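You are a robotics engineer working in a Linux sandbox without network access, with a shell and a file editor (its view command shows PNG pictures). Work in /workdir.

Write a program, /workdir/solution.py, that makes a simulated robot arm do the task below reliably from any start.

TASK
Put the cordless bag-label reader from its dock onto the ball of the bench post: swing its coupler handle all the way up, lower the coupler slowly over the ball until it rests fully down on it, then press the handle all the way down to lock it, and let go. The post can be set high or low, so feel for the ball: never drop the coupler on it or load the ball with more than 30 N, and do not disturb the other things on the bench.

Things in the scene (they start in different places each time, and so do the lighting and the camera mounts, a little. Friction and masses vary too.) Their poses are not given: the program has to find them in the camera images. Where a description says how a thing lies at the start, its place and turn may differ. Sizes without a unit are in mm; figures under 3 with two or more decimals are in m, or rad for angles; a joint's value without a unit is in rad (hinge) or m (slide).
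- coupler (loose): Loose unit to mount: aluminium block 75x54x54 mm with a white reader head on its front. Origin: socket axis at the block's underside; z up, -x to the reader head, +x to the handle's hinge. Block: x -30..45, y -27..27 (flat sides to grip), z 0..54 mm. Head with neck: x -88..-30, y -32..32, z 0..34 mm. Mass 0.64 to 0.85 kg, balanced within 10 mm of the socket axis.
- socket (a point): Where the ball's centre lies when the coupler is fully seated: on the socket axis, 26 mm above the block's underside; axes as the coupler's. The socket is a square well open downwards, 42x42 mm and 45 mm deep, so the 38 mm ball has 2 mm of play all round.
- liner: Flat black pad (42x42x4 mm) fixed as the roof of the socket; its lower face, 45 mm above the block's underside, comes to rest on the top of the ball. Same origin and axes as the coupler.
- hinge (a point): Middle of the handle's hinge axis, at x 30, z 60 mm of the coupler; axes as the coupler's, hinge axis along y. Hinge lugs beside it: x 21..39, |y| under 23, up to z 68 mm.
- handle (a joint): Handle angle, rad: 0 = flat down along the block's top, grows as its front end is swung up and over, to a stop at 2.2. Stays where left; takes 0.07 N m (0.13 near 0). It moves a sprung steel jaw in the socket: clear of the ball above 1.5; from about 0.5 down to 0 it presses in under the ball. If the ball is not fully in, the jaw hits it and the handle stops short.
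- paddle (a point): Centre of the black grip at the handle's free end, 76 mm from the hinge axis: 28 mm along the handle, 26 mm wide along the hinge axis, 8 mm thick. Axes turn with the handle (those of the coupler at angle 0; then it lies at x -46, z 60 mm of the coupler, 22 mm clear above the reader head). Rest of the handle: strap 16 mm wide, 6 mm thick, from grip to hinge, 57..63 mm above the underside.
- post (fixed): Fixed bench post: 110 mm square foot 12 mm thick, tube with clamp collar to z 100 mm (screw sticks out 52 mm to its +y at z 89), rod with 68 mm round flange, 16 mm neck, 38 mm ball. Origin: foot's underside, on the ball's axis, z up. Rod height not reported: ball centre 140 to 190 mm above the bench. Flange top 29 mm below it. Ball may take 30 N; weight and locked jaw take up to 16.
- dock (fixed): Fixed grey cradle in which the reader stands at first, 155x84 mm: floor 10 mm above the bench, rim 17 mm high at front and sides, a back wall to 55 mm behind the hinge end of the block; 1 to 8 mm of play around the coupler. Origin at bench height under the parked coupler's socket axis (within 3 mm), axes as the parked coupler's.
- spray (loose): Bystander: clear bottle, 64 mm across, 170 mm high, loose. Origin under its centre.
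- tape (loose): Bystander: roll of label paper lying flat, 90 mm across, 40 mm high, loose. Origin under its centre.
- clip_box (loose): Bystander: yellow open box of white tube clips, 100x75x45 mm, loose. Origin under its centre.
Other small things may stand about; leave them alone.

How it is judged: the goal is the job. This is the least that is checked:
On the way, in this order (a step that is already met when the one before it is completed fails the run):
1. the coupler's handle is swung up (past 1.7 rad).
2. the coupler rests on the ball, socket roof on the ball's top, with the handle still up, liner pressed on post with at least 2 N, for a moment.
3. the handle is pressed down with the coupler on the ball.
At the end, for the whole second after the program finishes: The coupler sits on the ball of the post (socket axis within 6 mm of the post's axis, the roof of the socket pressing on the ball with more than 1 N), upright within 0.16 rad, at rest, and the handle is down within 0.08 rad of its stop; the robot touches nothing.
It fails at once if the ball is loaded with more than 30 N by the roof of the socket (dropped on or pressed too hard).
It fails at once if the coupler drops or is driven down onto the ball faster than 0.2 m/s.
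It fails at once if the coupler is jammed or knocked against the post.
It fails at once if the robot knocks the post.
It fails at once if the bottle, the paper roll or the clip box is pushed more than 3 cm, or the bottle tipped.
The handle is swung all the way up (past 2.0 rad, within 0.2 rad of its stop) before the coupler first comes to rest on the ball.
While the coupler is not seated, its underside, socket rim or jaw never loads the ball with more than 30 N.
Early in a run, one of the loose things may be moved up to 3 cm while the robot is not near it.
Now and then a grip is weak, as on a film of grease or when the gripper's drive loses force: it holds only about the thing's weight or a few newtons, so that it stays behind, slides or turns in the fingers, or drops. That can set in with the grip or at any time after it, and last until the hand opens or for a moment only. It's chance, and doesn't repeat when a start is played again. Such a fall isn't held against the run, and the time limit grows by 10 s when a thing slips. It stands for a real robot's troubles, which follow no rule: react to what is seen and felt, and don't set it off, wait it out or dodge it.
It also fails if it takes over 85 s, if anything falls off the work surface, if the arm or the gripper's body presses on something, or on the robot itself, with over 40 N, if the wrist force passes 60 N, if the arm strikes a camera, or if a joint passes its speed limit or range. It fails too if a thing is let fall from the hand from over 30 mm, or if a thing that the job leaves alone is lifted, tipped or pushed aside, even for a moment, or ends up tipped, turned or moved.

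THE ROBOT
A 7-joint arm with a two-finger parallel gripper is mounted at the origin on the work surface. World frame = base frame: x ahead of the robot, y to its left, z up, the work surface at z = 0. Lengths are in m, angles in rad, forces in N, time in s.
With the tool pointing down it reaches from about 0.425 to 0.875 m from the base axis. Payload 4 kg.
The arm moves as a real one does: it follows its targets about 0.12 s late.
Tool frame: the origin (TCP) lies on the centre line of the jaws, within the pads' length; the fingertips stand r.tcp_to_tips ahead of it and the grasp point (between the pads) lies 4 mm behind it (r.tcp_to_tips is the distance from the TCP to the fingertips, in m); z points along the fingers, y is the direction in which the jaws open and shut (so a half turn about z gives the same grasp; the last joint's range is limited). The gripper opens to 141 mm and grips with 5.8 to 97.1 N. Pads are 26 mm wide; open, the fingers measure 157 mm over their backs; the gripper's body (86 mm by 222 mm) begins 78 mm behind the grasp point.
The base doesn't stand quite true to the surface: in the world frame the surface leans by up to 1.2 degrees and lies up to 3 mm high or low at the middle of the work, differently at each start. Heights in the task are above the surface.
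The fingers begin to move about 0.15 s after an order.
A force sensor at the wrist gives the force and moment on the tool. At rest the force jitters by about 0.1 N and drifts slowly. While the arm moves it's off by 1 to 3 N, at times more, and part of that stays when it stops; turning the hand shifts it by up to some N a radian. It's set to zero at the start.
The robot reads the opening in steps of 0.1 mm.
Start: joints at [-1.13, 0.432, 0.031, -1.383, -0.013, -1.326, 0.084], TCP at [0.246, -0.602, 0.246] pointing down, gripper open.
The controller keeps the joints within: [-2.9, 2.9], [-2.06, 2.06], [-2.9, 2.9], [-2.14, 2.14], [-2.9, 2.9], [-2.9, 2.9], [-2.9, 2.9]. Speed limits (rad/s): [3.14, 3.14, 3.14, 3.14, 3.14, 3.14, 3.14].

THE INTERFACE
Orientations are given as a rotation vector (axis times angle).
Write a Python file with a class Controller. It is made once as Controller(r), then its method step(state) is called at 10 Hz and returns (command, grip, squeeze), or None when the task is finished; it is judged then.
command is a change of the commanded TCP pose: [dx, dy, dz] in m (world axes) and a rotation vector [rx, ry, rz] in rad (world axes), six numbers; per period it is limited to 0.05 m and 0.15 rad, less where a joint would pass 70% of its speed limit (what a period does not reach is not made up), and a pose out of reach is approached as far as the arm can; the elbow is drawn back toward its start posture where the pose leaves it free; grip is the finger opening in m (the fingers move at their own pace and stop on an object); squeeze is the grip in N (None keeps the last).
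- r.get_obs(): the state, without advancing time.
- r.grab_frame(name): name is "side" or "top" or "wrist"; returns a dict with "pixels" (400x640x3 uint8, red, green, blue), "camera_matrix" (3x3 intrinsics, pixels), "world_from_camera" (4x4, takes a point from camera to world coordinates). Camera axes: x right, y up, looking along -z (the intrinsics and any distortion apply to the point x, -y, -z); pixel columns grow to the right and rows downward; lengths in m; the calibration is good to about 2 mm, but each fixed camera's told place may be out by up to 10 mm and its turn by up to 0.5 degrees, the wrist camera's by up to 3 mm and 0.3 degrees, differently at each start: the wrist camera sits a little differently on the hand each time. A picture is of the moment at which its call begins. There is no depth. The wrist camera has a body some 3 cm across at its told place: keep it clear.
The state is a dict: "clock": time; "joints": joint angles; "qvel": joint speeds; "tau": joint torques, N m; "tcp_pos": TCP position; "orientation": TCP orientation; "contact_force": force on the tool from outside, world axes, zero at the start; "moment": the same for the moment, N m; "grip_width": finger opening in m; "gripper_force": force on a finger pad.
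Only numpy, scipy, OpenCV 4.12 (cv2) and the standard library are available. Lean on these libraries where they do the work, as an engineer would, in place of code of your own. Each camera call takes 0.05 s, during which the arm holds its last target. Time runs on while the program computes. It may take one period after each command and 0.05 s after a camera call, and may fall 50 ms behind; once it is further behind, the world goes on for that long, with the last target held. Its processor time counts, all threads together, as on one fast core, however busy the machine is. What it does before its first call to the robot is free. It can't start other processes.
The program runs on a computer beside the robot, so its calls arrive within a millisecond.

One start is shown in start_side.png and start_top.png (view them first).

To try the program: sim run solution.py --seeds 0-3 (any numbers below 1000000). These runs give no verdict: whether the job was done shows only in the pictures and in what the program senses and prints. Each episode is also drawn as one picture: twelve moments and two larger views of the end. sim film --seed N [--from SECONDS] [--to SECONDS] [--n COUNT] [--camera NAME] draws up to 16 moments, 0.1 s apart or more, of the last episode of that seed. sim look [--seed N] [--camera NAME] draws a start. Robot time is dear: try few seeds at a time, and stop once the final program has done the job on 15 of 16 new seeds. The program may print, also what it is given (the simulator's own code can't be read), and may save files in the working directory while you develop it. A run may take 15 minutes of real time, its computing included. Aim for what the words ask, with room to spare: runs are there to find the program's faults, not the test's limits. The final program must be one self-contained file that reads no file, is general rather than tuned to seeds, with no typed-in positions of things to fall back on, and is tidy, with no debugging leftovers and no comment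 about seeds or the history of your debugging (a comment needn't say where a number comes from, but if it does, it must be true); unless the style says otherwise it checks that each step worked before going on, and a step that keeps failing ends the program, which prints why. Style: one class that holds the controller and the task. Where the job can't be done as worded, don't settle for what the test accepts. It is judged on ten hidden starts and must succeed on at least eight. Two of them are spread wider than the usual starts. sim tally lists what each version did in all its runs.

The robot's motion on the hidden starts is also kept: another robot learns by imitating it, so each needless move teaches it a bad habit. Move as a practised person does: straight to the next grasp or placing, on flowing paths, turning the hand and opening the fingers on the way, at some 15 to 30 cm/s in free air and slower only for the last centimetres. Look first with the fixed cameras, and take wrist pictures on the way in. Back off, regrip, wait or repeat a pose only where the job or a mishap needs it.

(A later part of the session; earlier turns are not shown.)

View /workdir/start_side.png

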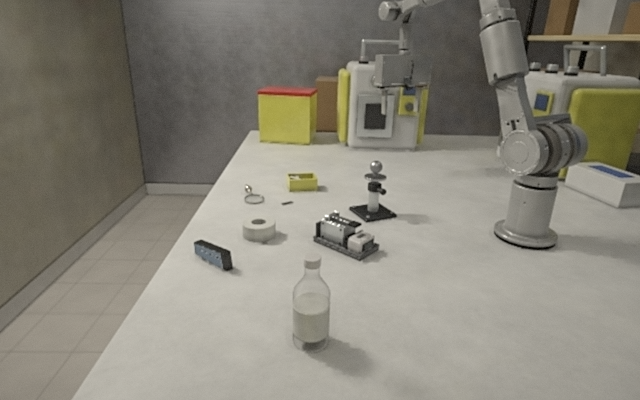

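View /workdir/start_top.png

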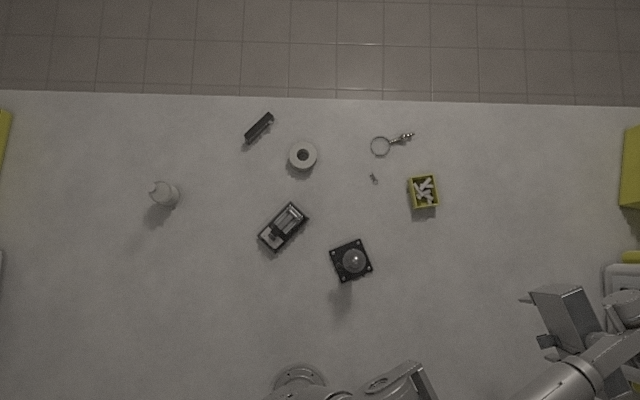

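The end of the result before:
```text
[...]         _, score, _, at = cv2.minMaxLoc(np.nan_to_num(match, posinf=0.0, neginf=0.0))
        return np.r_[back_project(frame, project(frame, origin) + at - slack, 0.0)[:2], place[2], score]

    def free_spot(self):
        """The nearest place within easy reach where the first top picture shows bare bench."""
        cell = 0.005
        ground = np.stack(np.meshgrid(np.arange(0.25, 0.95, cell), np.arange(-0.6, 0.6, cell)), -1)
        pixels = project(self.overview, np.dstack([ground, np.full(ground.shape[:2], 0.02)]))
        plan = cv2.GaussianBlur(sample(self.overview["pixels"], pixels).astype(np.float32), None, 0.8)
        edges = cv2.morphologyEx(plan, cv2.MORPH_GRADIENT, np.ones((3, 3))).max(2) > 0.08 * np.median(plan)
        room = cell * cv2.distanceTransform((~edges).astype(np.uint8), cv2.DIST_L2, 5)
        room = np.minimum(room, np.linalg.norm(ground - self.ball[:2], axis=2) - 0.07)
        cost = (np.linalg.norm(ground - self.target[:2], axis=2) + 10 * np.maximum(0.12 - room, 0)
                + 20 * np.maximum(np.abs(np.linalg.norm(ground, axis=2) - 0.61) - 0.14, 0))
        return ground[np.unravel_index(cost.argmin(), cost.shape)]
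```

```bash
cd /workdir && sed -n 340,730p solution.py
```

```bash
cd /workdir && python3 - <<'E'
import re
s=open('solution.py').read()
for n in re.findall(r'^([A-Z_]+) =',s,re.M):
    if len(re.findall(r'\b'+n+r'\b',s))<2: print('unused',n)
for n in re.findall(r'def (\w+)',s):
    if len(re.findall(r'\b'+n+r'\b',s))<2: print('unused fn',n)
E
sim run solution.py --seeds 510
```

```text
            roll = tilt[1] * np.interp(self.pose[6] - angle, (0.25, 0.9), (1, 0))
            yield self.command(pinch(self.pose[6]), turn(self.pose[3], tilt[0], roll), trim=0)
            if not self.holds(PADDLE_WIDTH):
                return "the paddle slipped out of the fingers"
            if np.linalg.norm(self.force - idle) > 12.0:
                break
        yield from self.let_go()
        return None

    def pick(self):
        """Grip the block by its sides, checking on the way that the handle is up."""
        views, expected = [], np.r_[self.pose[:6], HANDLE_STOP]

        def grasp():
            return self.pose[:3] + BLOCK_GRIP * turn(*self.pose[3:6])[:, 2]

        def watch(left):
            if len(views) < 2 and left < (0.085, 0.025)[len(views)]:
                views.append(self.photograph())
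                self.pose, share = self.track(views[-1], self.pose, expected, AFTER_SWING)
                if len(views) > 1 and (share < GOOD_FIT or self.pose[6] < HANDLE_UP):
                    return "the handle is not seen fully up"
            return None

        tilt, cost = self.choose_stance([grasp()], 0.15)
        if cost > 1000 * CLEARANCE:
            return "there is no room for the hand beside the coupler"
        self.opening = BLOCK_WIDTH + 0.022
        trouble = yield from self.reach_down(lambda: (grasp(), turn(self.pose[3], *tilt)), watch)
        if trouble:
            return trouble
        self.unloaded = self.steady_force()
        if not (yield from self.grip(BLOCK_WIDTH, 70.0)):
            return "the fingers missed the block"
        self.held = placed(self.pose, self.hand.T, -self.tcp @ self.hand)
        self.held[[1, 3]] = 0  # the pads centre it
        self.gripped, self.taken_from = self.held, self.pose
        return None

    def over_ball(self, yaw):
        """TCP and attitude that hold the coupler level, with its underside just above the ball."""
        attitude = turn(yaw) @ turn(0.0, *self.held[4:6]).T
        return self.ball + (SOCKET[2] + BALL_RADIUS + 0.005) * Z - attitude @ self.held[:3], attitude

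    def carry(self):
        """Lift the coupler and bring it over the ball, finding the ball on the way."""
        start = self.target
        course = self.ball[:2] - start[:2]
        bearing = np.arctan2(course[1], course[0])
        # Travelling sideways keeps the ball in view beside the coupler.
        side = np.sign(wrap(np.arctan2(self.ball[1], self.ball[0]) - bearing)) or 1.0
        yaw = bearing + side * np.clip(side * wrap(self.pose[3] - bearing), 1.0, 1.45)
        lift_checked, last_gap = False, np.inf

        def route():
            goal, attitude = self.over_ball(yaw)
            height = goal[2] + (0.02 if self.ball_views else 0.045)
            return [np.r_[start[:2], height], np.r_[goal[:2], height], goal], attitude

        def watch(_):
            nonlocal lift_checked, last_gap
            if not self.holds(BLOCK_WIDTH):
                return "the coupler slipped out of the fingers"
            self.pose = placed(self.held, self.hand, self.tcp)
            offset = (self.ball - self.tcp) @ self.hand
            gap, depth = np.linalg.norm(offset[:2]), CAMERA[2] - offset[2]
            in_sight = abs(offset[1]) < 0.7 * depth and abs(offset[0] - CAMERA[0]) < 0.36 * depth
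            ball_due = in_sight and 0.07 < gap < min(0.21, last_gap - 0.04)
            lift_due = not lift_checked and self.tcp[2] > start[2] + 0.015
            weak = self.state["gripper_force"] < self.squeeze / 2
            if weak and not lift_checked:
                return "the grip is weak"
            if ball_due or lift_due or weak:
                frame, lift_checked = self.photograph(), lift_checked or lift_due
                if not self.check_hold(frame) or self.turned() or self.held[2] < self.gripped[2] - 0.009:
                    return "the coupler is slipping in the fingers"
                if ball_due:
                    last_gap = gap
                    self.look_at_ball(frame)
            if np.linalg.norm(self.ball[:2] - self.tcp[:2]) < 0.06 and not self.ball_views:
                return "the ball was not seen"
            return None

        return (yield from self.travel(route, watch, radius=0.15, turning=(0.1, 0.6)))

    def seat(self):
        """Lower the socket over the ball, giving way sideways, until the ball bears the weight."""
        seen = self.check_hold(self.photograph())
        for attempt in range(3):
            if not seen or self.turned():
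                return "the coupler has turned in the fingers"
            above, attitude = self.over_ball(self.pose[3])
            if attempt or np.linalg.norm(above - self.target) > 0.004 or np.abs(self.pose[4:6]).max() > 0.04:
                corners = [np.r_[self.target[:2], above[2]], above]
                yield from self.travel(lambda: (corners, attitude), speed=0.06, turning=(0.5, 1.0))
                yield self.command()
            load = yield from self.lower_by_feel()
            if not self.holds(BLOCK_WIDTH):
                return "the coupler slipped out of the fingers over the ball"
            seen = self.check_hold(self.photograph())
            miss = np.abs(self.pose[:3] - self.ball)
            if seen and load > 2 and miss[2] < 0.008 and np.linalg.norm(miss[:2]) < 0.014:
                self.pose[2] += 0.001  # what hand and liner give under the load
                self.ball, self.seated, self.held = self.pose[:3].copy(), True, None
                yield from self.let_go()
                return None
        return "the socket does not go down over the ball"

    def lower_by_feel(self):
        """Go down until something bears the coupler; returns the load on it."""
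        hanging = self.steady_force()
        give, stalled = np.zeros(3), 0
        while True:
            offset = self.ball - self.attitude @ self.held[:3] - self.target
            left, load = -offset[2], self.force - hanging
            stalled += load[2] > 4.5
            if stalled > (0 if left < 0.008 else 7) or left < -0.012 or not self.holds(BLOCK_WIDTH):
                return load[2]
            sideways = np.linalg.norm(load[:2])
            if sideways > 1.2:
                give[:2] += 0.0003 * min(sideways - 0.8, 5.0) * load[:2] / sideways
            speed = np.clip(1.5 * (left - 0.002), 0.006, 0.02) * np.clip(1.2 - load[2] / 5, -1, 1)
            move = np.r_[np.clip((offset + give)[:2], -0.003, 0.003), -speed * DT]
            yield self.command(self.target + move, trim=not give.any() and not stalled and left > 0.008)

    def lock(self):
        """Reach past the paddle, shut the fingers behind it, and push it over and down to its stop."""
        views, expected, start = [], self.pose, self.target
        angle, lead = self.pose[6], 0.15

        def push(pose, at, attitude):
            """TCP with which the shut fingers touch the paddle."""
            forward, up = attitude[:, 0], attitude[:, 2]
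            touch = on_handle(pose, at, np.interp(at, (0.0, 1.57, 2.0, 2.35), (0.088, 0.073, 0.064, 0.050)), 0.004)
            touch += forward * max(0.0, (on_handle(pose, at, 0.089, 0.004) - touch) @ forward)
            return touch + PAD_HALF_WIDTH * forward + self.r.tcp_to_tips * up

        def route():
            attitude = turn(self.pose[3], lean)
            goal = push(self.pose, angle + lead, attitude)
            if from_above:
                return [np.r_[goal[:2], start[2]], goal], attitude
            return [np.r_[(0.85 * start + 0.15 * goal)[:2], goal[2] - 0.01], goal], attitude

        def watch(left):
            if left < 0.012 or from_above:
                self.opening = 0.003
            elif left < 0.06:
                self.opening = PADDLE_WIDTH + 0.026
            if not from_above and len(views) < 2 and left < (0.13, 0.09)[len(views)]:
                views.append(self.photograph())
                self.pose, share = self.track(views[-1], self.pose, expected, ON_BALL, reach=34)
                if len(views) > 1 and share < GOOD_FIT:
                    return "the coupler is not seen on the ball"
            return None

        from_above = start[2] > self.pose[2] + 0.1
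        lean = min(np.linspace(-0.4, 0.2, 13), key=lambda pitch: abs(pitch) + sum(
            self.strain(push(self.pose, at, turn(self.pose[3], pitch)), turn(self.pose[3], pitch))
            for at in (0.0, angle + lead)))
        trouble = yield from self.travel(route, watch, speed=0.2)
        if trouble:
            return trouble
        for _ in range(10):
            if self.state["grip_width"] < 0.016:
                break
            yield self.command()
        else:
            return "the fingers did not shut behind the paddle"

        # The push first tips the coupler forward onto the flange, then turns the handle.
        resting, idle = self.pose, self.steady_force()
        self.pose = np.r_[resting[:4], -SEATED_TILT, 0.0, 0.0]
        angles = np.linspace(angle + lead, -0.12, 120)
        path = np.array([push(resting + (self.pose - resting) * np.clip((angle - at) / 0.4, 0, 1), at, self.attitude)
                         for at in angles])
        along = running_length(path)
        speeds = np.minimum(np.interp(angle - angles, (0.1, 0.5), (0.06, 0.14)),
                            np.interp(angles, (0.06, 0.7), (0.006, 0.14)))
        limits = np.interp(angles, (0.3, 0.6), (7.0, 12.0))
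        done = 0.0
        while done < along[-1] and np.linalg.norm(self.force - idle) < np.interp(done, along, limits):
            done += DT * np.interp(done, along, speeds)
            yield self.command([np.interp(done, along, axis) for axis in path.T], trim=0)
        pressed = (self.force - idle)[2] > 5.0
        short = self.tcp[2] - self.r.tcp_to_tips - on_handle(self.pose, 0.0, 0.062, 0.004)[2]

        clear, self.opening = self.target + 0.06 * Z, 0.05
        yield from self.travel(lambda: ([clear], self.attitude), arrival=0.05, guard=np.inf)
        if not pressed or abs(short) > 0.0055:
            return "the handle's stop was not felt where it belongs"
        self.pose, share = self.track(self.photograph(), self.pose, self.pose, LOCKED, reach=14)
        if share < GOOD_FIT or self.pose[6] > 0.15:
            return "the handle is not seen down"
        return None

    def set_down(self):
        """Stand the coupler where it was taken from if the hand is still there, else on a free spot."""
        body, origin = coupler_parts(placed(self.held, self.attitude, np.zeros(3)))[0]
        sag = -min((origin + body @ [x, y, 0.0])[2] for x in (-0.088, 0.045) for y in (-0.03, 0.03))
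        spot, floor, height = self.target[:2], self.taken_from[2] - SOCKET[2], self.target[2]
        if np.linalg.norm(spot - self.taken_from[:2]) > 0.012 or height > floor + 0.11:
            spot, floor = self.free_spot(), 0.0
            near_post = np.linalg.norm(np.linspace(self.target[:2], spot) - self.ball[:2], axis=1).min() < 0.16
            height = max(height, self.ball[2] + BALL_RADIUS + sag + 0.03 if near_post else 0.09 + sag)
        corners = [np.r_[self.target[:2], height], np.r_[spot, height], np.r_[spot, min(height, floor + sag + 0.02)]]
        yield from self.travel(lambda: (corners, self.attitude), lambda _: not self.holds(BLOCK_WIDTH), radius=0.07)
        while self.holds(BLOCK_WIDTH) and self.target[2] > floor + 0.022 and self.force[2] < self.unloaded[2]:
            yield self.command(self.target - 0.016 * DT * Z, trim=0)
        self.pose = placed(self.held, self.hand, self.tcp)
        self.pose[[2, 4, 5]] = floor + SOCKET[2], 0, 0

    def find_again(self):
        """Rise and look for the coupler on the ball, where it last was and around; returns if found."""
        last = self.pose
        attitude, near_ball = turn(last[3]), np.linalg.norm((last[:3] - self.ball)[:2]) < 0.03
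        height = max(self.target[2], last[2] + 0.17 if last[2] < 0.1 or near_ball else CRUISE_HEIGHT)
        spot = np.r_[(last[:3] - 0.04 * attitude[:, 0])[:2], height]
        corners = [np.r_[self.target[:2], height], spot]
        yield from self.travel(lambda: (corners, attitude), turning=(0.5, 1.0), guard=np.inf)
        yield self.command()
        frame = self.photograph()

        def settle(guess, spread):
            guesses = [np.r_[guess[:3], guess[3] + yaw, 0, 0, guess[6]] for yaw in np.linspace(-0.2, 0.2, 9)]
            pose = self.search(frame, self.body_model, guesses, 16)
            pose, _ = self.fit([frame], self.body_model, pose, np.r_[guess[:3], pose[3:]], spread)
            guesses = [np.r_[pose[:6], angle] for angle in np.linspace(0, HANDLE_STOP + 0.1, 47)]
            pose[6] = self.search(frame, self.handle_model, guesses, 5)[6]
            return self.fit([frame], self.coupler_model, pose, np.r_[guess[:3], pose[3], 0, 0, pose[6]],
                            spread, (6, 4, 2))

        share = 0.0
        if near_ball:
            self.pose, share = settle(np.r_[self.ball, last[3:]], (*ON_BALL[:6], 0.2))
        enough = GOOD_FIT if self.seated else SURE_FIT
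        self.seated = share > enough and np.linalg.norm(self.pose[:3] - self.ball) < 0.007
        if self.seated:
            return True
        if last[2] < 0.1:
            self.pose, share = settle(np.r_[last[:2], min(last[2], SOCKET[2] + DOCK_FLOOR), last[3:]], FALLEN)
        if share < SURE_FIT or last[2] >= 0.1:
            guesses = [np.r_[last[:2], SOCKET[2], last[3] + yaw, 0, 0, angle]
                       for yaw in np.linspace(-1.5, 1.5, 21) for angle in (HANDLE_STOP, 1.1, 0.0)]
            self.pose, share = settle(self.search(frame, self.coupler_model, guesses, 80), FALLEN)
        return share > SURE_FIT and np.abs(self.pose[4:6]).max() < 0.4

    # ---------------------------------------------------------------- moving

    def command(self, target=None, attitude=None, trim=1.0):
        """One period's command; trim is 0 in contact, where the arm's error must not be made up."""
        target = self.target if target is None else np.array(target)
        attitude = self.attitude if attitude is None else attitude
        times, places = zip(*self.trail[-8:])
        due = np.array([np.interp(self.state["clock"] - ARM_LAG, times, axis) for axis in np.transpose(places)])
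        speed = np.linalg.norm(self.target - due) / ARM_LAG
        self.trim = np.clip(self.trim + trim * 0.25 * (due - self.tcp) / (1 + (speed / 0.08) ** 2), -0.01, 0.01)
        now = self.r.get_obs()["clock"]
        self.trail += [(now, self.target), (now + 0.999 * DT, target)]
        change = np.r_[target + self.trim - self.sent, Rotation.from_matrix(attitude @ self.attitude.T).as_rotvec()]
        self.target, self.sent, self.attitude = target, target + self.trim, attitude
        return change, self.opening, self.squeeze

    def travel(self, route, watch=None, speed=0.28, arrival=0.02, radius=0.1, turning=(0.0, 0.7), guard=20.0):
        """Follow a rounded path, turning the hand over the given part of it.

        route() gives the path's corners and the final attitude, which may change on the way.
        watch(distance left) is called each period and ends the move by returning something.
        """
        corners, last = route()
        corners, first, idle = np.array([self.target, *corners]), self.attitude, self.steady_force()
        done, pace, wanted = 0.0, 0.0, first
        turn_time = Rotation.from_matrix(last @ first.T).magnitude() / TURN_RATE / (turning[1] - turning[0])
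        while done < 1 or not np.allclose(wanted, self.attitude, atol=0.01):
            new_corners, new_last = route()
            corners[1:] += 0.5 * (np.array(new_corners) - corners[1:])
            last = towards(last, new_last, 0.4)
            path, along = rounded(corners, radius)
            length = max(along[-1], 1e-6)
            pace = min(speed, pace + 0.6 * DT, arrival + 2.5 * (1 - done) * length)
            if done < turning[1]:
                pace = min(pace, length / max(turn_time, DT))
            done = min(1.0, done + pace * DT / length)
            share = np.interp(done, turning, (0, 1))
            wanted = towards(first, last, share ** 2 * (3 - 2 * share))
            yield self.command([np.interp(done * length, along, axis) for axis in path.T],
                               towards(self.attitude, wanted, limit=0.12))
            trouble = watch and watch((1 - done) * length)
            if trouble:
                return trouble
            if np.linalg.norm(self.force - idle) > guard:
                return "the hand met something on its way"
        return None

    def reach_down(self, aim, watch, arrival=0.02):
        """Go over to the place and attitude that aim() gives, and down to it."""
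        far = np.linalg.norm((aim()[0] - self.target)[:2]) > 0.15
        height = max(self.target[2], CRUISE_HEIGHT * far)

        def route():
            goal, attitude = aim()
            return [np.r_[goal[:2], max(height, goal[2])], goal], attitude
        return (yield from self.travel(route, watch, arrival=arrival, radius=0.12, guard=15.0))

    def grip(self, width, squeeze):
        """Shut the fingers; returns whether they hold something of that width."""
        self.opening, self.squeeze = 0.0, squeeze
        for period in range(12):
            before = self.state["grip_width"]
            yield self.command(trim=before > width + 0.012)
            if period > 1 and before - self.state["grip_width"] < 0.005 and self.state["grip_width"] < width + 0.007:
                break
        return self.holds(width)

    def let_go(self):
        before, self.opening = self.state["grip_width"], BLOCK_WIDTH + 0.022
        for _ in range(10):
            if self.state["grip_width"] > min(before + 0.002, self.opening - 0.002):
                break
            yield self.command(trim=0)

    @staticmethod
    def strain(tcp, attitude):
        """By how many mm a hand pose is too near or too far for the arm."""
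        reach = np.linalg.norm(tcp + WRIST_TO_TCP * attitude[:, 2] - SHOULDER)
        return 1000 * max(0.0, WRIST_RANGE[0] - reach, reach - WRIST_RANGE[1])

    def choose_stance(self, places, most_lean):
        """Least (pitch, roll) with which the hand reaches the places and clears post and bottle.

        Also returns how many mm of the wanted clearance are still missing.
        """
        ball = self.ball if self.ball_views else np.r_[self.ball[:2], BALL_HEIGHTS[1]]
        outlines = [(ball, POST_OUTLINE)] + [(self.bottle, BOTTLE_OUTLINE)] * (self.bottle is not None)
        obstacles = np.vstack([origin + height * Z + radius * ring(16)
                               for origin, outline in outlines for height, radius in outline])

        def missing(attitude):
            local = (obstacles - np.array(places)[:, None]) @ attitude
            gaps = np.maximum(BODY[0] - local, local - BODY[1])
            gap = np.linalg.norm(np.maximum(gaps, 0), axis=2) + np.minimum(gaps.max(2), 0)
            return 1000 * max(0.0, CLEARANCE - gap.min())

        yaw = self.pose[3]
        pitch = min(0.05 * np.arange(-6, round(most_lean / 0.05) + 1),
                    key=lambda p: abs(p) + sum(self.strain(place, turn(yaw, p)) for place in places))
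        roll = min(0.03 * np.arange(-7, 8), key=lambda r: abs(r) + missing(turn(yaw, pitch, r)))
        return (pitch, roll), missing(turn(yaw, pitch, roll))

    # ---------------------------------------------------------------- seeing
    #
    # A model is a function (parameters, frame) -> (points, normals, contrasts, place): the edge
    # points that the frame shows, and a function that moves them to other parameters.

    def photograph(self):
        """Wrist picture with the corrected camera pose and the fingers' place."""
        state = self.r.get_obs()
        frame = dict(self.r.grab_frame("wrist"))
        tool = Rotation.from_rotvec(state["orientation"]).as_matrix()
        frame["world_from_camera"] = np.array(frame["world_from_camera"])
        frame["world_from_camera"][:3, 3] += tool @ self.camera_shift
        frame["tool"], frame["opening"] = (tool, np.array(state["tcp_pos"])), state["grip_width"]
        grey = cv2.cvtColor(frame["pixels"], cv2.COLOR_RGB2GRAY).astype(np.float32)
        frame["grey"] = cv2.GaussianBlur(grey / np.median(grey[:HAND_ROW:4, ::4]), None, 0.7)
        return frame

    def track(self, frame, pose, expected, spread, reach=20):
        """Coupler pose near the expected one, led by the black paddle."""
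        pose = self.search(frame, self.handle_model, [pose], reach)
        pose, _ = self.fit([frame], self.handle_model, pose, expected, spread, (5,))
        return self.fit([frame], self.coupler_model, pose, expected, spread)

    def check_hold(self, frame):
        """Measure how the coupler sits in the fingers; returns whether it was seen there."""
        rot, origin = frame["tool"][0] @ DOWN, frame["tool"][1]
        to_hand = np.r_[np.c_[rot.T, -origin @ rot], [[0, 0, 0, 1]]]
        view = dict(frame, world_from_camera=to_hand @ frame["world_from_camera"], tool=(DOWN, np.zeros(3)))
        held, share = self.track(view, self.held, self.held, IN_HAND)
        if share < 0.65:
            guesses = [self.held + [0, 0, -drop, 0, pitch, -self.held[5], 0]
                       for drop in (0.0, 0.008, 0.016, 0.024) for pitch in np.linspace(-0.3, 0.5, 9)]
            guess = self.search(view, self.coupler_model, guesses, 16)
            slipped = self.track(view, guess, self.held, SLIPPED)
            held, share = max((held, share), slipped, key=lambda result: result[1])
        if share > GOOD_FIT:
            self.held = held
        self.pose = placed(self.held, rot, origin)
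        return share > GOOD_FIT

    def look_at_ball(self, frame):
        """Add a picture, taken with the coupler in hand, to the fix on the ball."""
```

```text
unused fn __init__
seed 510: ran (22.78 s, 0.18 s of it while the program computed)
  peaks (forces smoothed over 0.04 s; joint_speed as a share of its limit): {'wrist_N': 9.01, 'joint_speed': 0.25}
  printed:
    The reader is locked on the ball.
seed 510 drawn, picture: /workdir/pics/film_79_510.png
1 run
```

View /workdir/pics/film_79_510.png

```bash
cd /workdir && md5sum solution.py && sim run solution.py --seeds 600-603
```

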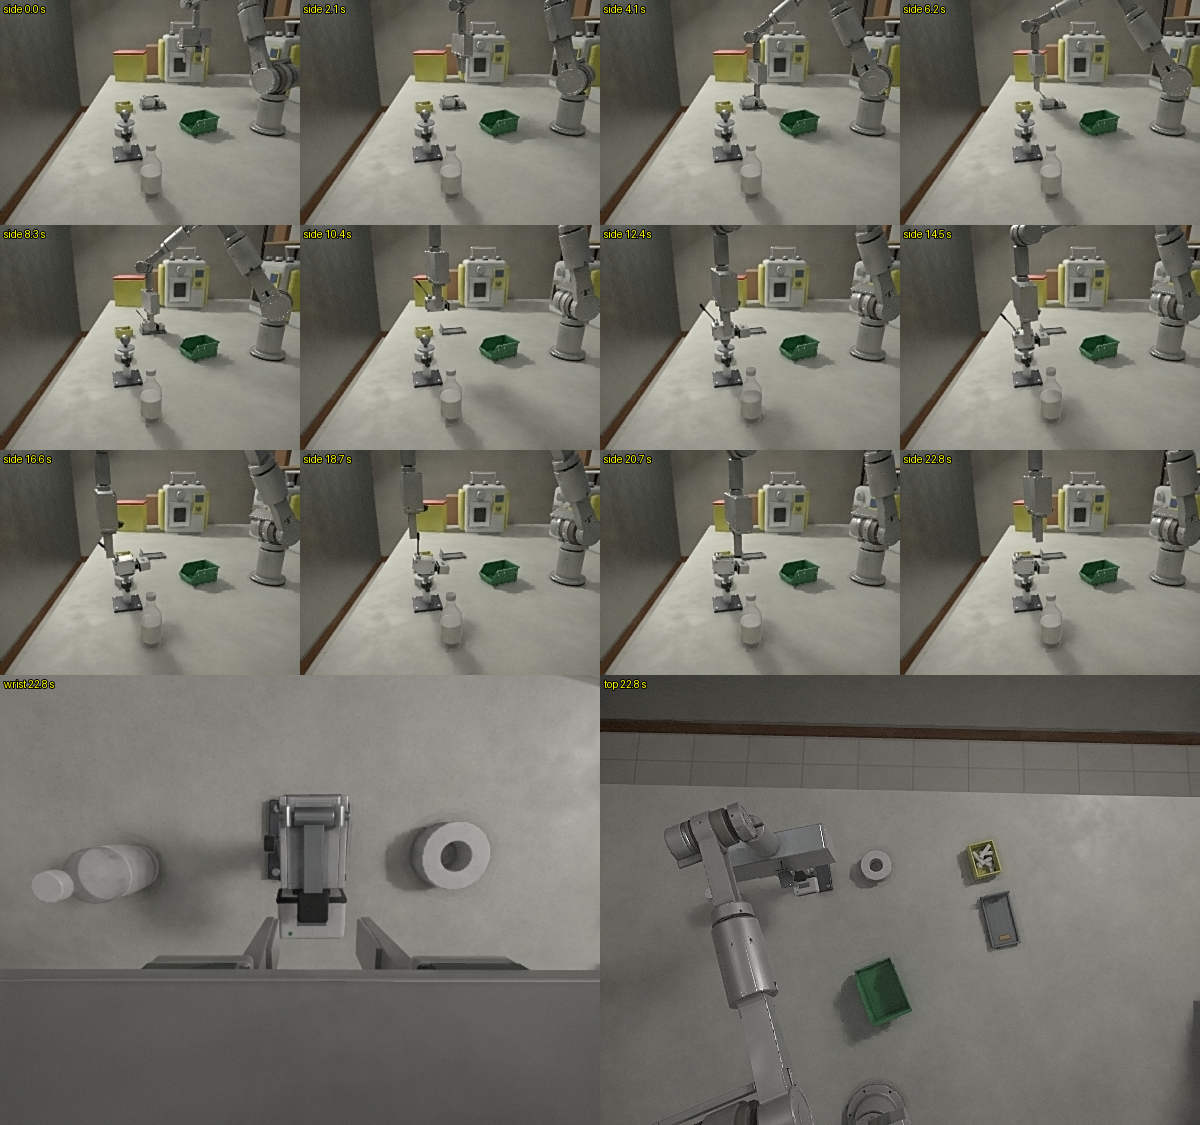

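```text
2f06040816270919ab4ba886b75040e8  solution.py
seed 600: ran (21.8 s, 0.25 s of it while the program computed)
  peaks (forces smoothed over 0.04 s; joint_speed as a share of its limit): {'wrist_N': 9.41, 'joint_speed': 0.34}
  printed:
    The reader is locked on the ball.
seed 601: ran (22.42 s, 0.23 s of it while the program computed)
  peaks (forces smoothed over 0.04 s; joint_speed as a share of its limit): {'wrist_N': 8.98, 'joint_speed': 0.22}
  printed:
    The reader is locked on the ball.
seed 602: ran (24.32 s, 0.23 s of it while the program computed)
  peaks (forces smoothed over 0.04 s; joint_speed as a share of its limit): {'wrist_N': 8.72, 'joint_speed': 0.21}
  printed:
    The reader is locked on the ball.
seed 603: ran (24.26 s, 0.26 s of it while the program computed)
  peaks (forces smoothed over 0.04 s; joint_speed as a share of its limit): {'wrist_N': 10.05, 'joint_speed': 0.22}
  printed:
    The reader is locked on the ball.
seed 600 drawn, picture: /workdir/pics/film_83_600.png
seed 601 drawn, picture: /workdir/pics/film_83_601.png
seed 602 drawn, picture: /workdir/pics/film_83_602.png
seed 603 drawn, picture: /workdir/pics/film_83_603.png
4 run
```

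```bash
cd /workdir && sim run solution.py --seeds 604-607
```

```text
seed 604: ran (21.81 s, 0.26 s of it while the program computed)
  peaks (forces smoothed over 0.04 s; joint_speed as a share of its limit): {'wrist_N': 10.26, 'joint_speed': 0.22}
  printed:
    The reader is locked on the ball.
seed 605: ran (24.27 s, 0.37 s of it while the program computed)
  peaks (forces smoothed over 0.04 s; joint_speed as a share of its limit): {'wrist_N': 11.04, 'joint_speed': 0.23}
  printed:
    The reader is locked on the ball.
seed 606: ran (24.98 s, 0.28 s of it while the program computed)
  peaks (forces smoothed over 0.04 s; joint_speed as a share of its limit): {'wrist_N': 10.07, 'joint_speed': 0.21}
  printed:
    The reader is locked on the ball.
seed 607: ran (22.47 s, 0.17 s of it while the program computed)
  peaks (forces smoothed over 0.04 s; joint_speed as a share of its limit): {'wrist_N': 10.29, 'joint_speed': 0.32}
  printed:
    The reader is locked on the ball.
seed 604 drawn, picture: /workdir/pics/film_87_604.png
seed 605 drawn, picture: /workdir/pics/film_87_605.png
seed 606 drawn, picture: /workdir/pics/film_87_606.png
seed 607 drawn, picture: /workdir/pics/film_87_607.png
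4 run
```

```bash
cd /workdir && sim run solution.py --seeds 608-611 && sim run solution.py --seeds 612-615
```

```text
seed 608: ran (23.5 s, 0.45 s of it while the program computed)
  peaks (forces smoothed over 0.04 s; joint_speed as a share of its limit): {'wrist_N': 9.28, 'joint_speed': 0.21}
  printed:
    The reader is locked on the ball.
seed 609: ran (22.36 s, 0.26 s of it while the program computed)
  peaks (forces smoothed over 0.04 s; joint_speed as a share of its limit): {'wrist_N': 11.06, 'joint_speed': 0.22}
  printed:
    The reader is locked on the ball.
seed 610: ran (22.3 s, 0.45 s of it while the program computed)
  peaks (forces smoothed over 0.04 s; joint_speed as a share of its limit): {'wrist_N': 9.98, 'joint_speed': 0.23}
  printed:
    The reader is locked on the ball.
seed 611: ran (22.43 s, 0.23 s of it while the program computed)
  peaks (forces smoothed over 0.04 s; joint_speed as a share of its limit): {'wrist_N': 11.38, 'joint_speed': 0.25}
  printed:
    The reader is locked on the ball.
seed 608 drawn, picture: /workdir/pics/film_91_608.png
seed 609 drawn, picture: /workdir/pics/film_91_609.png
seed 610 drawn, picture: /workdir/pics/film_91_610.png
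seed 611 drawn, picture: /workdir/pics/film_91_611.png
4 run
seed 612: ran (22.57 s, 0.17 s of it while the program computed)
  peaks (forces smoothed over 0.04 s; joint_speed as a share of its limit): {'wrist_N': 10.15, 'joint_speed': 0.22}
  printed:
    The reader is locked on the ball.
seed 613: ran (22.89 s, 0.24 s of it while the program computed)
  peaks (forces smoothed over 0.04 s; joint_speed as a share of its limit): {'wrist_N': 10.12, 'joint_speed': 0.22}
  printed:
    The reader is locked on the ball.
seed 614: ran (24.18 s, 0.38 s of it while the program computed)
  peaks (forces smoothed over 0.04 s; joint_speed as a share of its limit): {'wrist_N': 10.88, 'joint_speed': 0.23}
  printed:
    The reader is locked on the ball.
seed 615: ran (22.17 s, 0.17 s of it while the program computed)
  peaks (forces smoothed over 0.04 s; joint_speed as a share of its limit): {'wrist_N': 9.53, 'joint_speed': 0.23}
  printed:
    The reader is locked on the ball.
seed 612 drawn, picture: /workdir/pics/film_95_612.png
seed 613 drawn, picture: /workdir/pics/film_95_613.png
seed 614 drawn, picture: /workdir/pics/film_95_614.png
seed 615 drawn, picture: /workdir/pics/film_95_615.png
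4 run
```

```bash
cd /workdir && python3 - <<'E'
import cv2,glob,numpy as np
for k in range(2):
    rows=[]
    for s in range(600+8*k,608+8*k):
        im=cv2.imread(sorted(glob.glob(f'pics/film_*_{s}.png'))[-1])
        a=im[0:225,0:300]; b=im[450:675,900:1200]; w=cv2.resize(im[675:975,100:500],(300,225),interpolation=cv2.INTER_AREA)
        t=np.hstack([a,b,w]).copy(); cv2.putText(t,str(s),(230,215),0,0.7,(0,255,255),2); rows.append(t)
    cv2.imwrite(f'pics/end_{k}.png',np.vstack([np.hstack(rows[i:i+2]) for i in range(0,8,2)]))
E
md5sum solution.py; sim tally | tail -30
```

View /workdir/pics/end_0.png

View /workdir/pics/end_1.png

```text
2f06040816270919ab4ba886b75040e8  solution.py
versions 1-9: 40 runs
version 10, dev.py: 1 runs, on seeds 13; peak wrist force 9 N, highest fall 28 mm, largest shift of a thing to be left alone 0 mm
version 11, dev.py: 7 runs, on seeds 13,17-22; peak wrist force 12 N, highest fall 0 mm, largest shift of a thing to be left alone 0 mm
version 12, f_A.py: 1 runs, on seeds 2; peak wrist force 10 N, highest fall 0 mm, largest shift of a thing to be left alone 0 mm
version 13, f_B.py: 1 runs, on seeds 14; peak wrist force 10 N, highest fall 198 mm, largest shift of a thing to be left alone 0 mm
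version 14, f_C.py: 1 runs, on seeds 17; peak wrist force 61 N, highest fall 2 mm, largest shift of a thing to be left alone 0 mm
version 15, f_D.py: 1 runs, on seeds 20; peak wrist force 26 N, highest fall 20 mm, largest shift of a thing to be left alone 0 mm
version 16, f_E.py: 1 runs, on seeds 21; peak wrist force 12 N, highest fall 0 mm, largest shift of a thing to be left alone 0 mm
version 17, f_C.py: 1 runs, on seeds 17; peak wrist force 18 N, highest fall 0 mm, largest shift of a thing to be left alone 0 mm
version 18, f_F.py: 1 runs, on seeds 15; peak wrist force 10 N, highest fall 0 mm, largest shift of a thing to be left alone 0 mm
version 19, dev.py: 7 runs, on seeds 30-35,502; peak wrist force 11 N, highest fall 1 mm, largest shift of a thing to be left alone 0 mm
version 20, solution.py: 16 runs, on seeds 500-515; peak wrist force 11 N, highest fall 0 mm, largest shift of a thing to be left alone 0 mm
version 21, solution.py as it stands: 17 runs, on seeds 510,600-615; peak wrist force 11 N, highest fall 0 mm, largest shift of a thing to be left alone 0 mm
```

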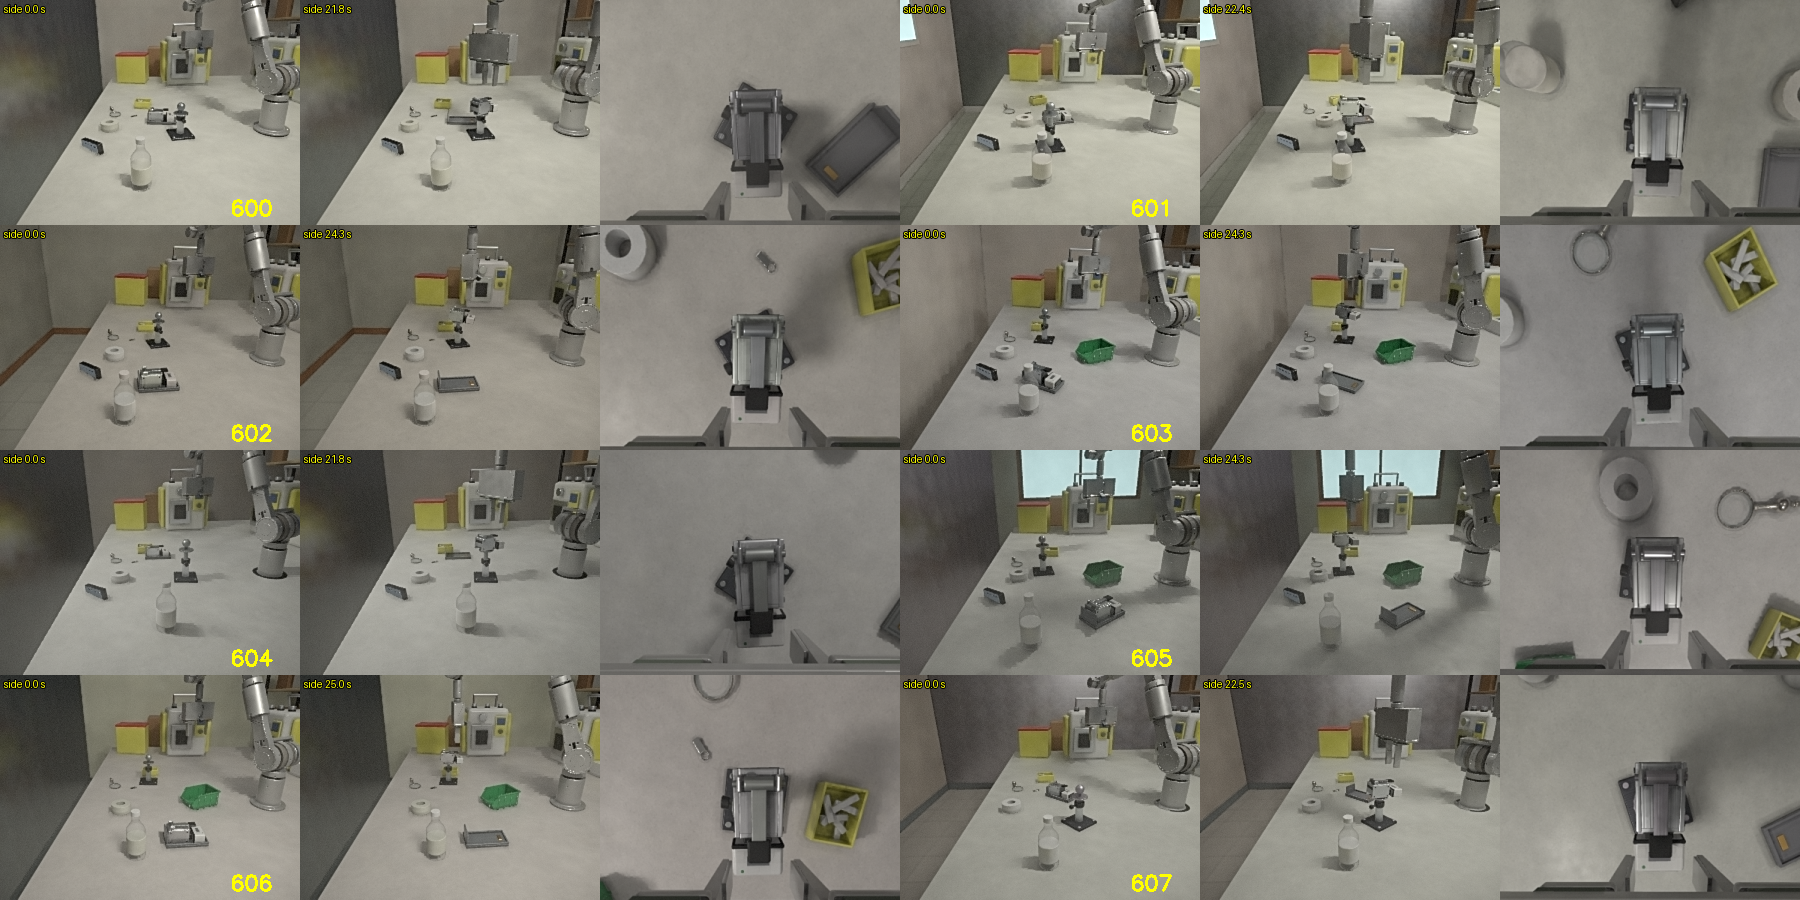

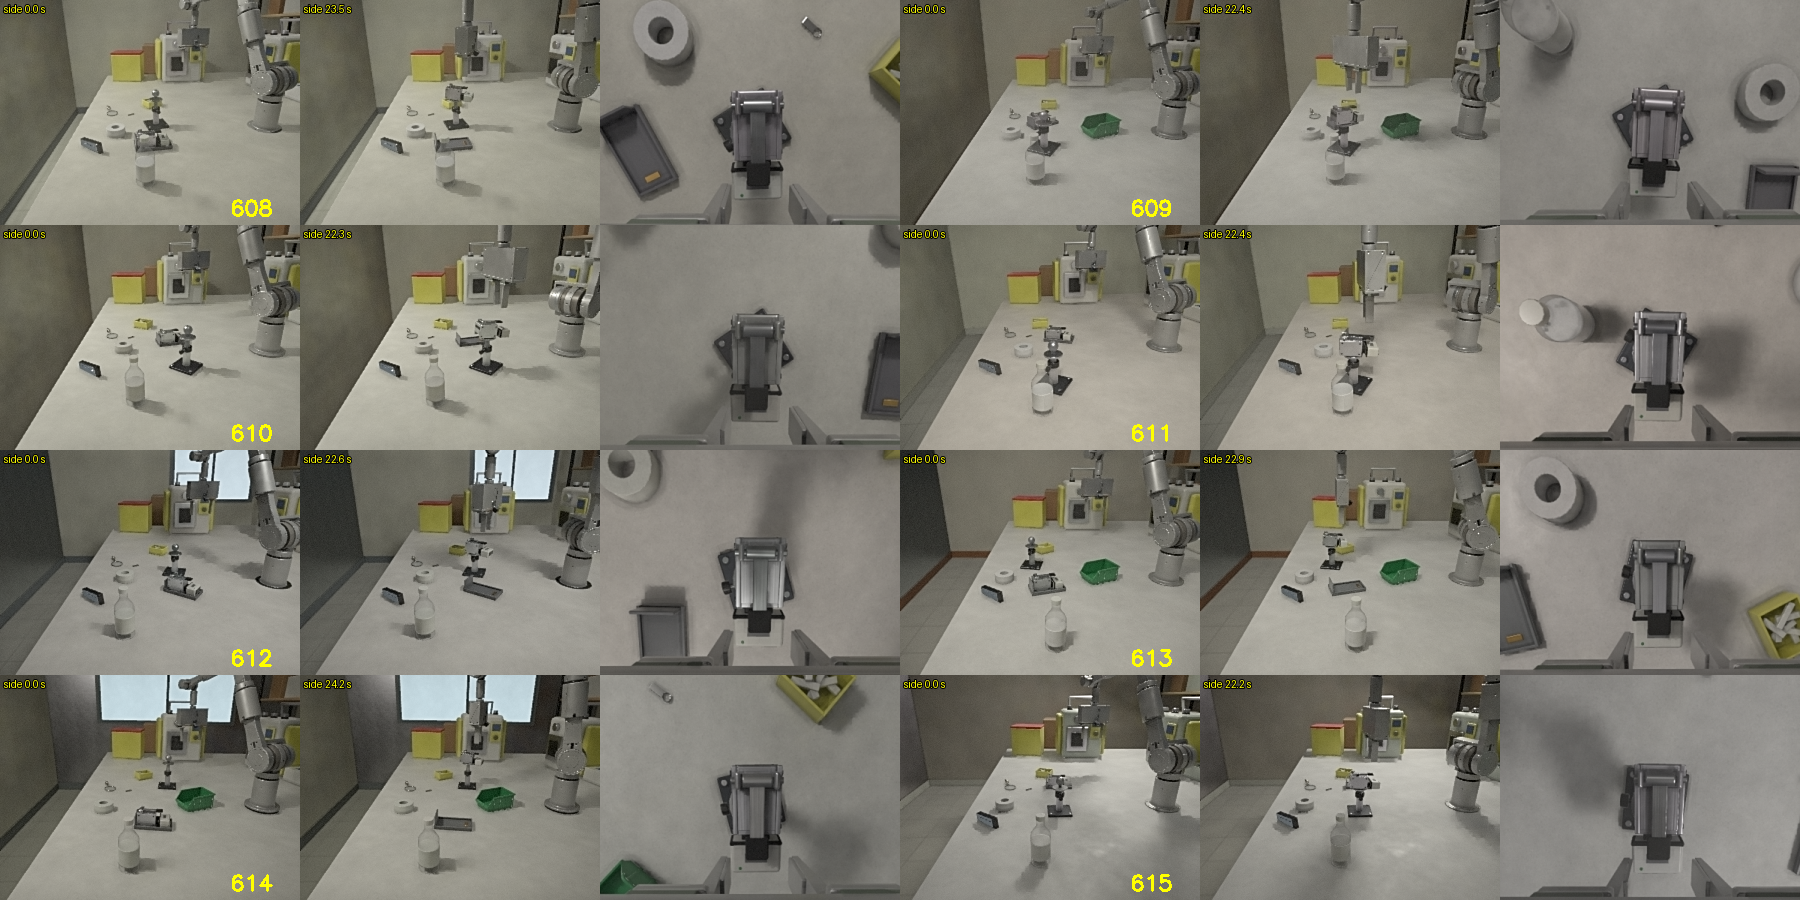

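```bash
cd /workdir && sim tally --help 2>&1 | head -20; sim tally --all 2>&1 | head -14; grep -n "open(\|import " solution.py
```

```text
usage: sim tally [-h] [program]

positional arguments:
  program

options:
  -h, --help  show this help message and exit
usage: sim [-h] {run,look,film,tally} ...
sim: error: unrecognized arguments: --all
9:import itertools
11:import cv2
12:import numpy as np
13:from scipy.optimize import least_squares
14:from scipy.spatial.transform import Rotation
```

```bash
cd /workdir && sim tally dev.py; sim tally solution.py | tail -4
```

```text
versions 1-9: 40 runs
version 10, dev.py: 1 runs, on seeds 13; peak wrist force 9 N, highest fall 28 mm, largest shift of a thing to be left alone 0 mm
version 11, dev.py: 7 runs, on seeds 13,17-22; peak wrist force 12 N, highest fall 0 mm, largest shift of a thing to be left alone 0 mm
version 12, f_A.py: 1 runs, on seeds 2; peak wrist force 10 N, highest fall 0 mm, largest shift of a thing to be left alone 0 mm
version 13, f_B.py: 1 runs, on seeds 14; peak wrist force 10 N, highest fall 198 mm, largest shift of a thing to be left alone 0 mm
version 14, f_C.py: 1 runs, on seeds 17; peak wrist force 61 N, highest fall 2 mm, largest shift of a thing to be left alone 0 mm
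version 15, f_D.py: 1 runs, on seeds 20; peak wrist force 26 N, highest fall 20 mm, largest shift of a thing to be left alone 0 mm
version 16, f_E.py: 1 runs, on seeds 21; peak wrist force 12 N, highest fall 0 mm, largest shift of a thing to be left alone 0 mm
version 17, f_C.py: 1 runs, on seeds 17; peak wrist force 18 N, highest fall 0 mm, largest shift of a thing to be left alone 0 mm
version 18, f_F.py: 1 runs, on seeds 15; peak wrist force 10 N, highest fall 0 mm, largest shift of a thing to be left alone 0 mm
version 19, dev.py: 7 runs, on seeds 30-35,502; peak wrist force 11 N, highest fall 1 mm, largest shift of a thing to be left alone 0 mm
version 20, solution.py: 16 runs, on seeds 500-515; peak wrist force 11 N, highest fall 0 mm, largest shift of a thing to be left alone 0 mm
version 21, solution.py: 17 runs, on seeds 510,600-615; peak wrist force 11 N, highest fall 0 mm, largest shift of a thing to be left alone 0 mm
The program as it stands hasn't run.
version 18, f_F.py: 1 runs, on seeds 15; peak wrist force 10 N, highest fall 0 mm, largest shift of a thing to be left alone 0 mm
version 19, dev.py: 7 runs, on seeds 30-35,502; peak wrist force 11 N, highest fall 1 mm, largest shift of a thing to be left alone 0 mm
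version 20, solution.py: 16 runs, on seeds 500-515; peak wrist force 11 N, highest fall 0 mm, largest shift of a thing to be left alone 0 mm
version 21, solution.py as it stands: 17 runs, on seeds 510,600-615; peak wrist force 11 N, highest fall 0 mm, largest shift of a thing to be left alone 0 mm
```

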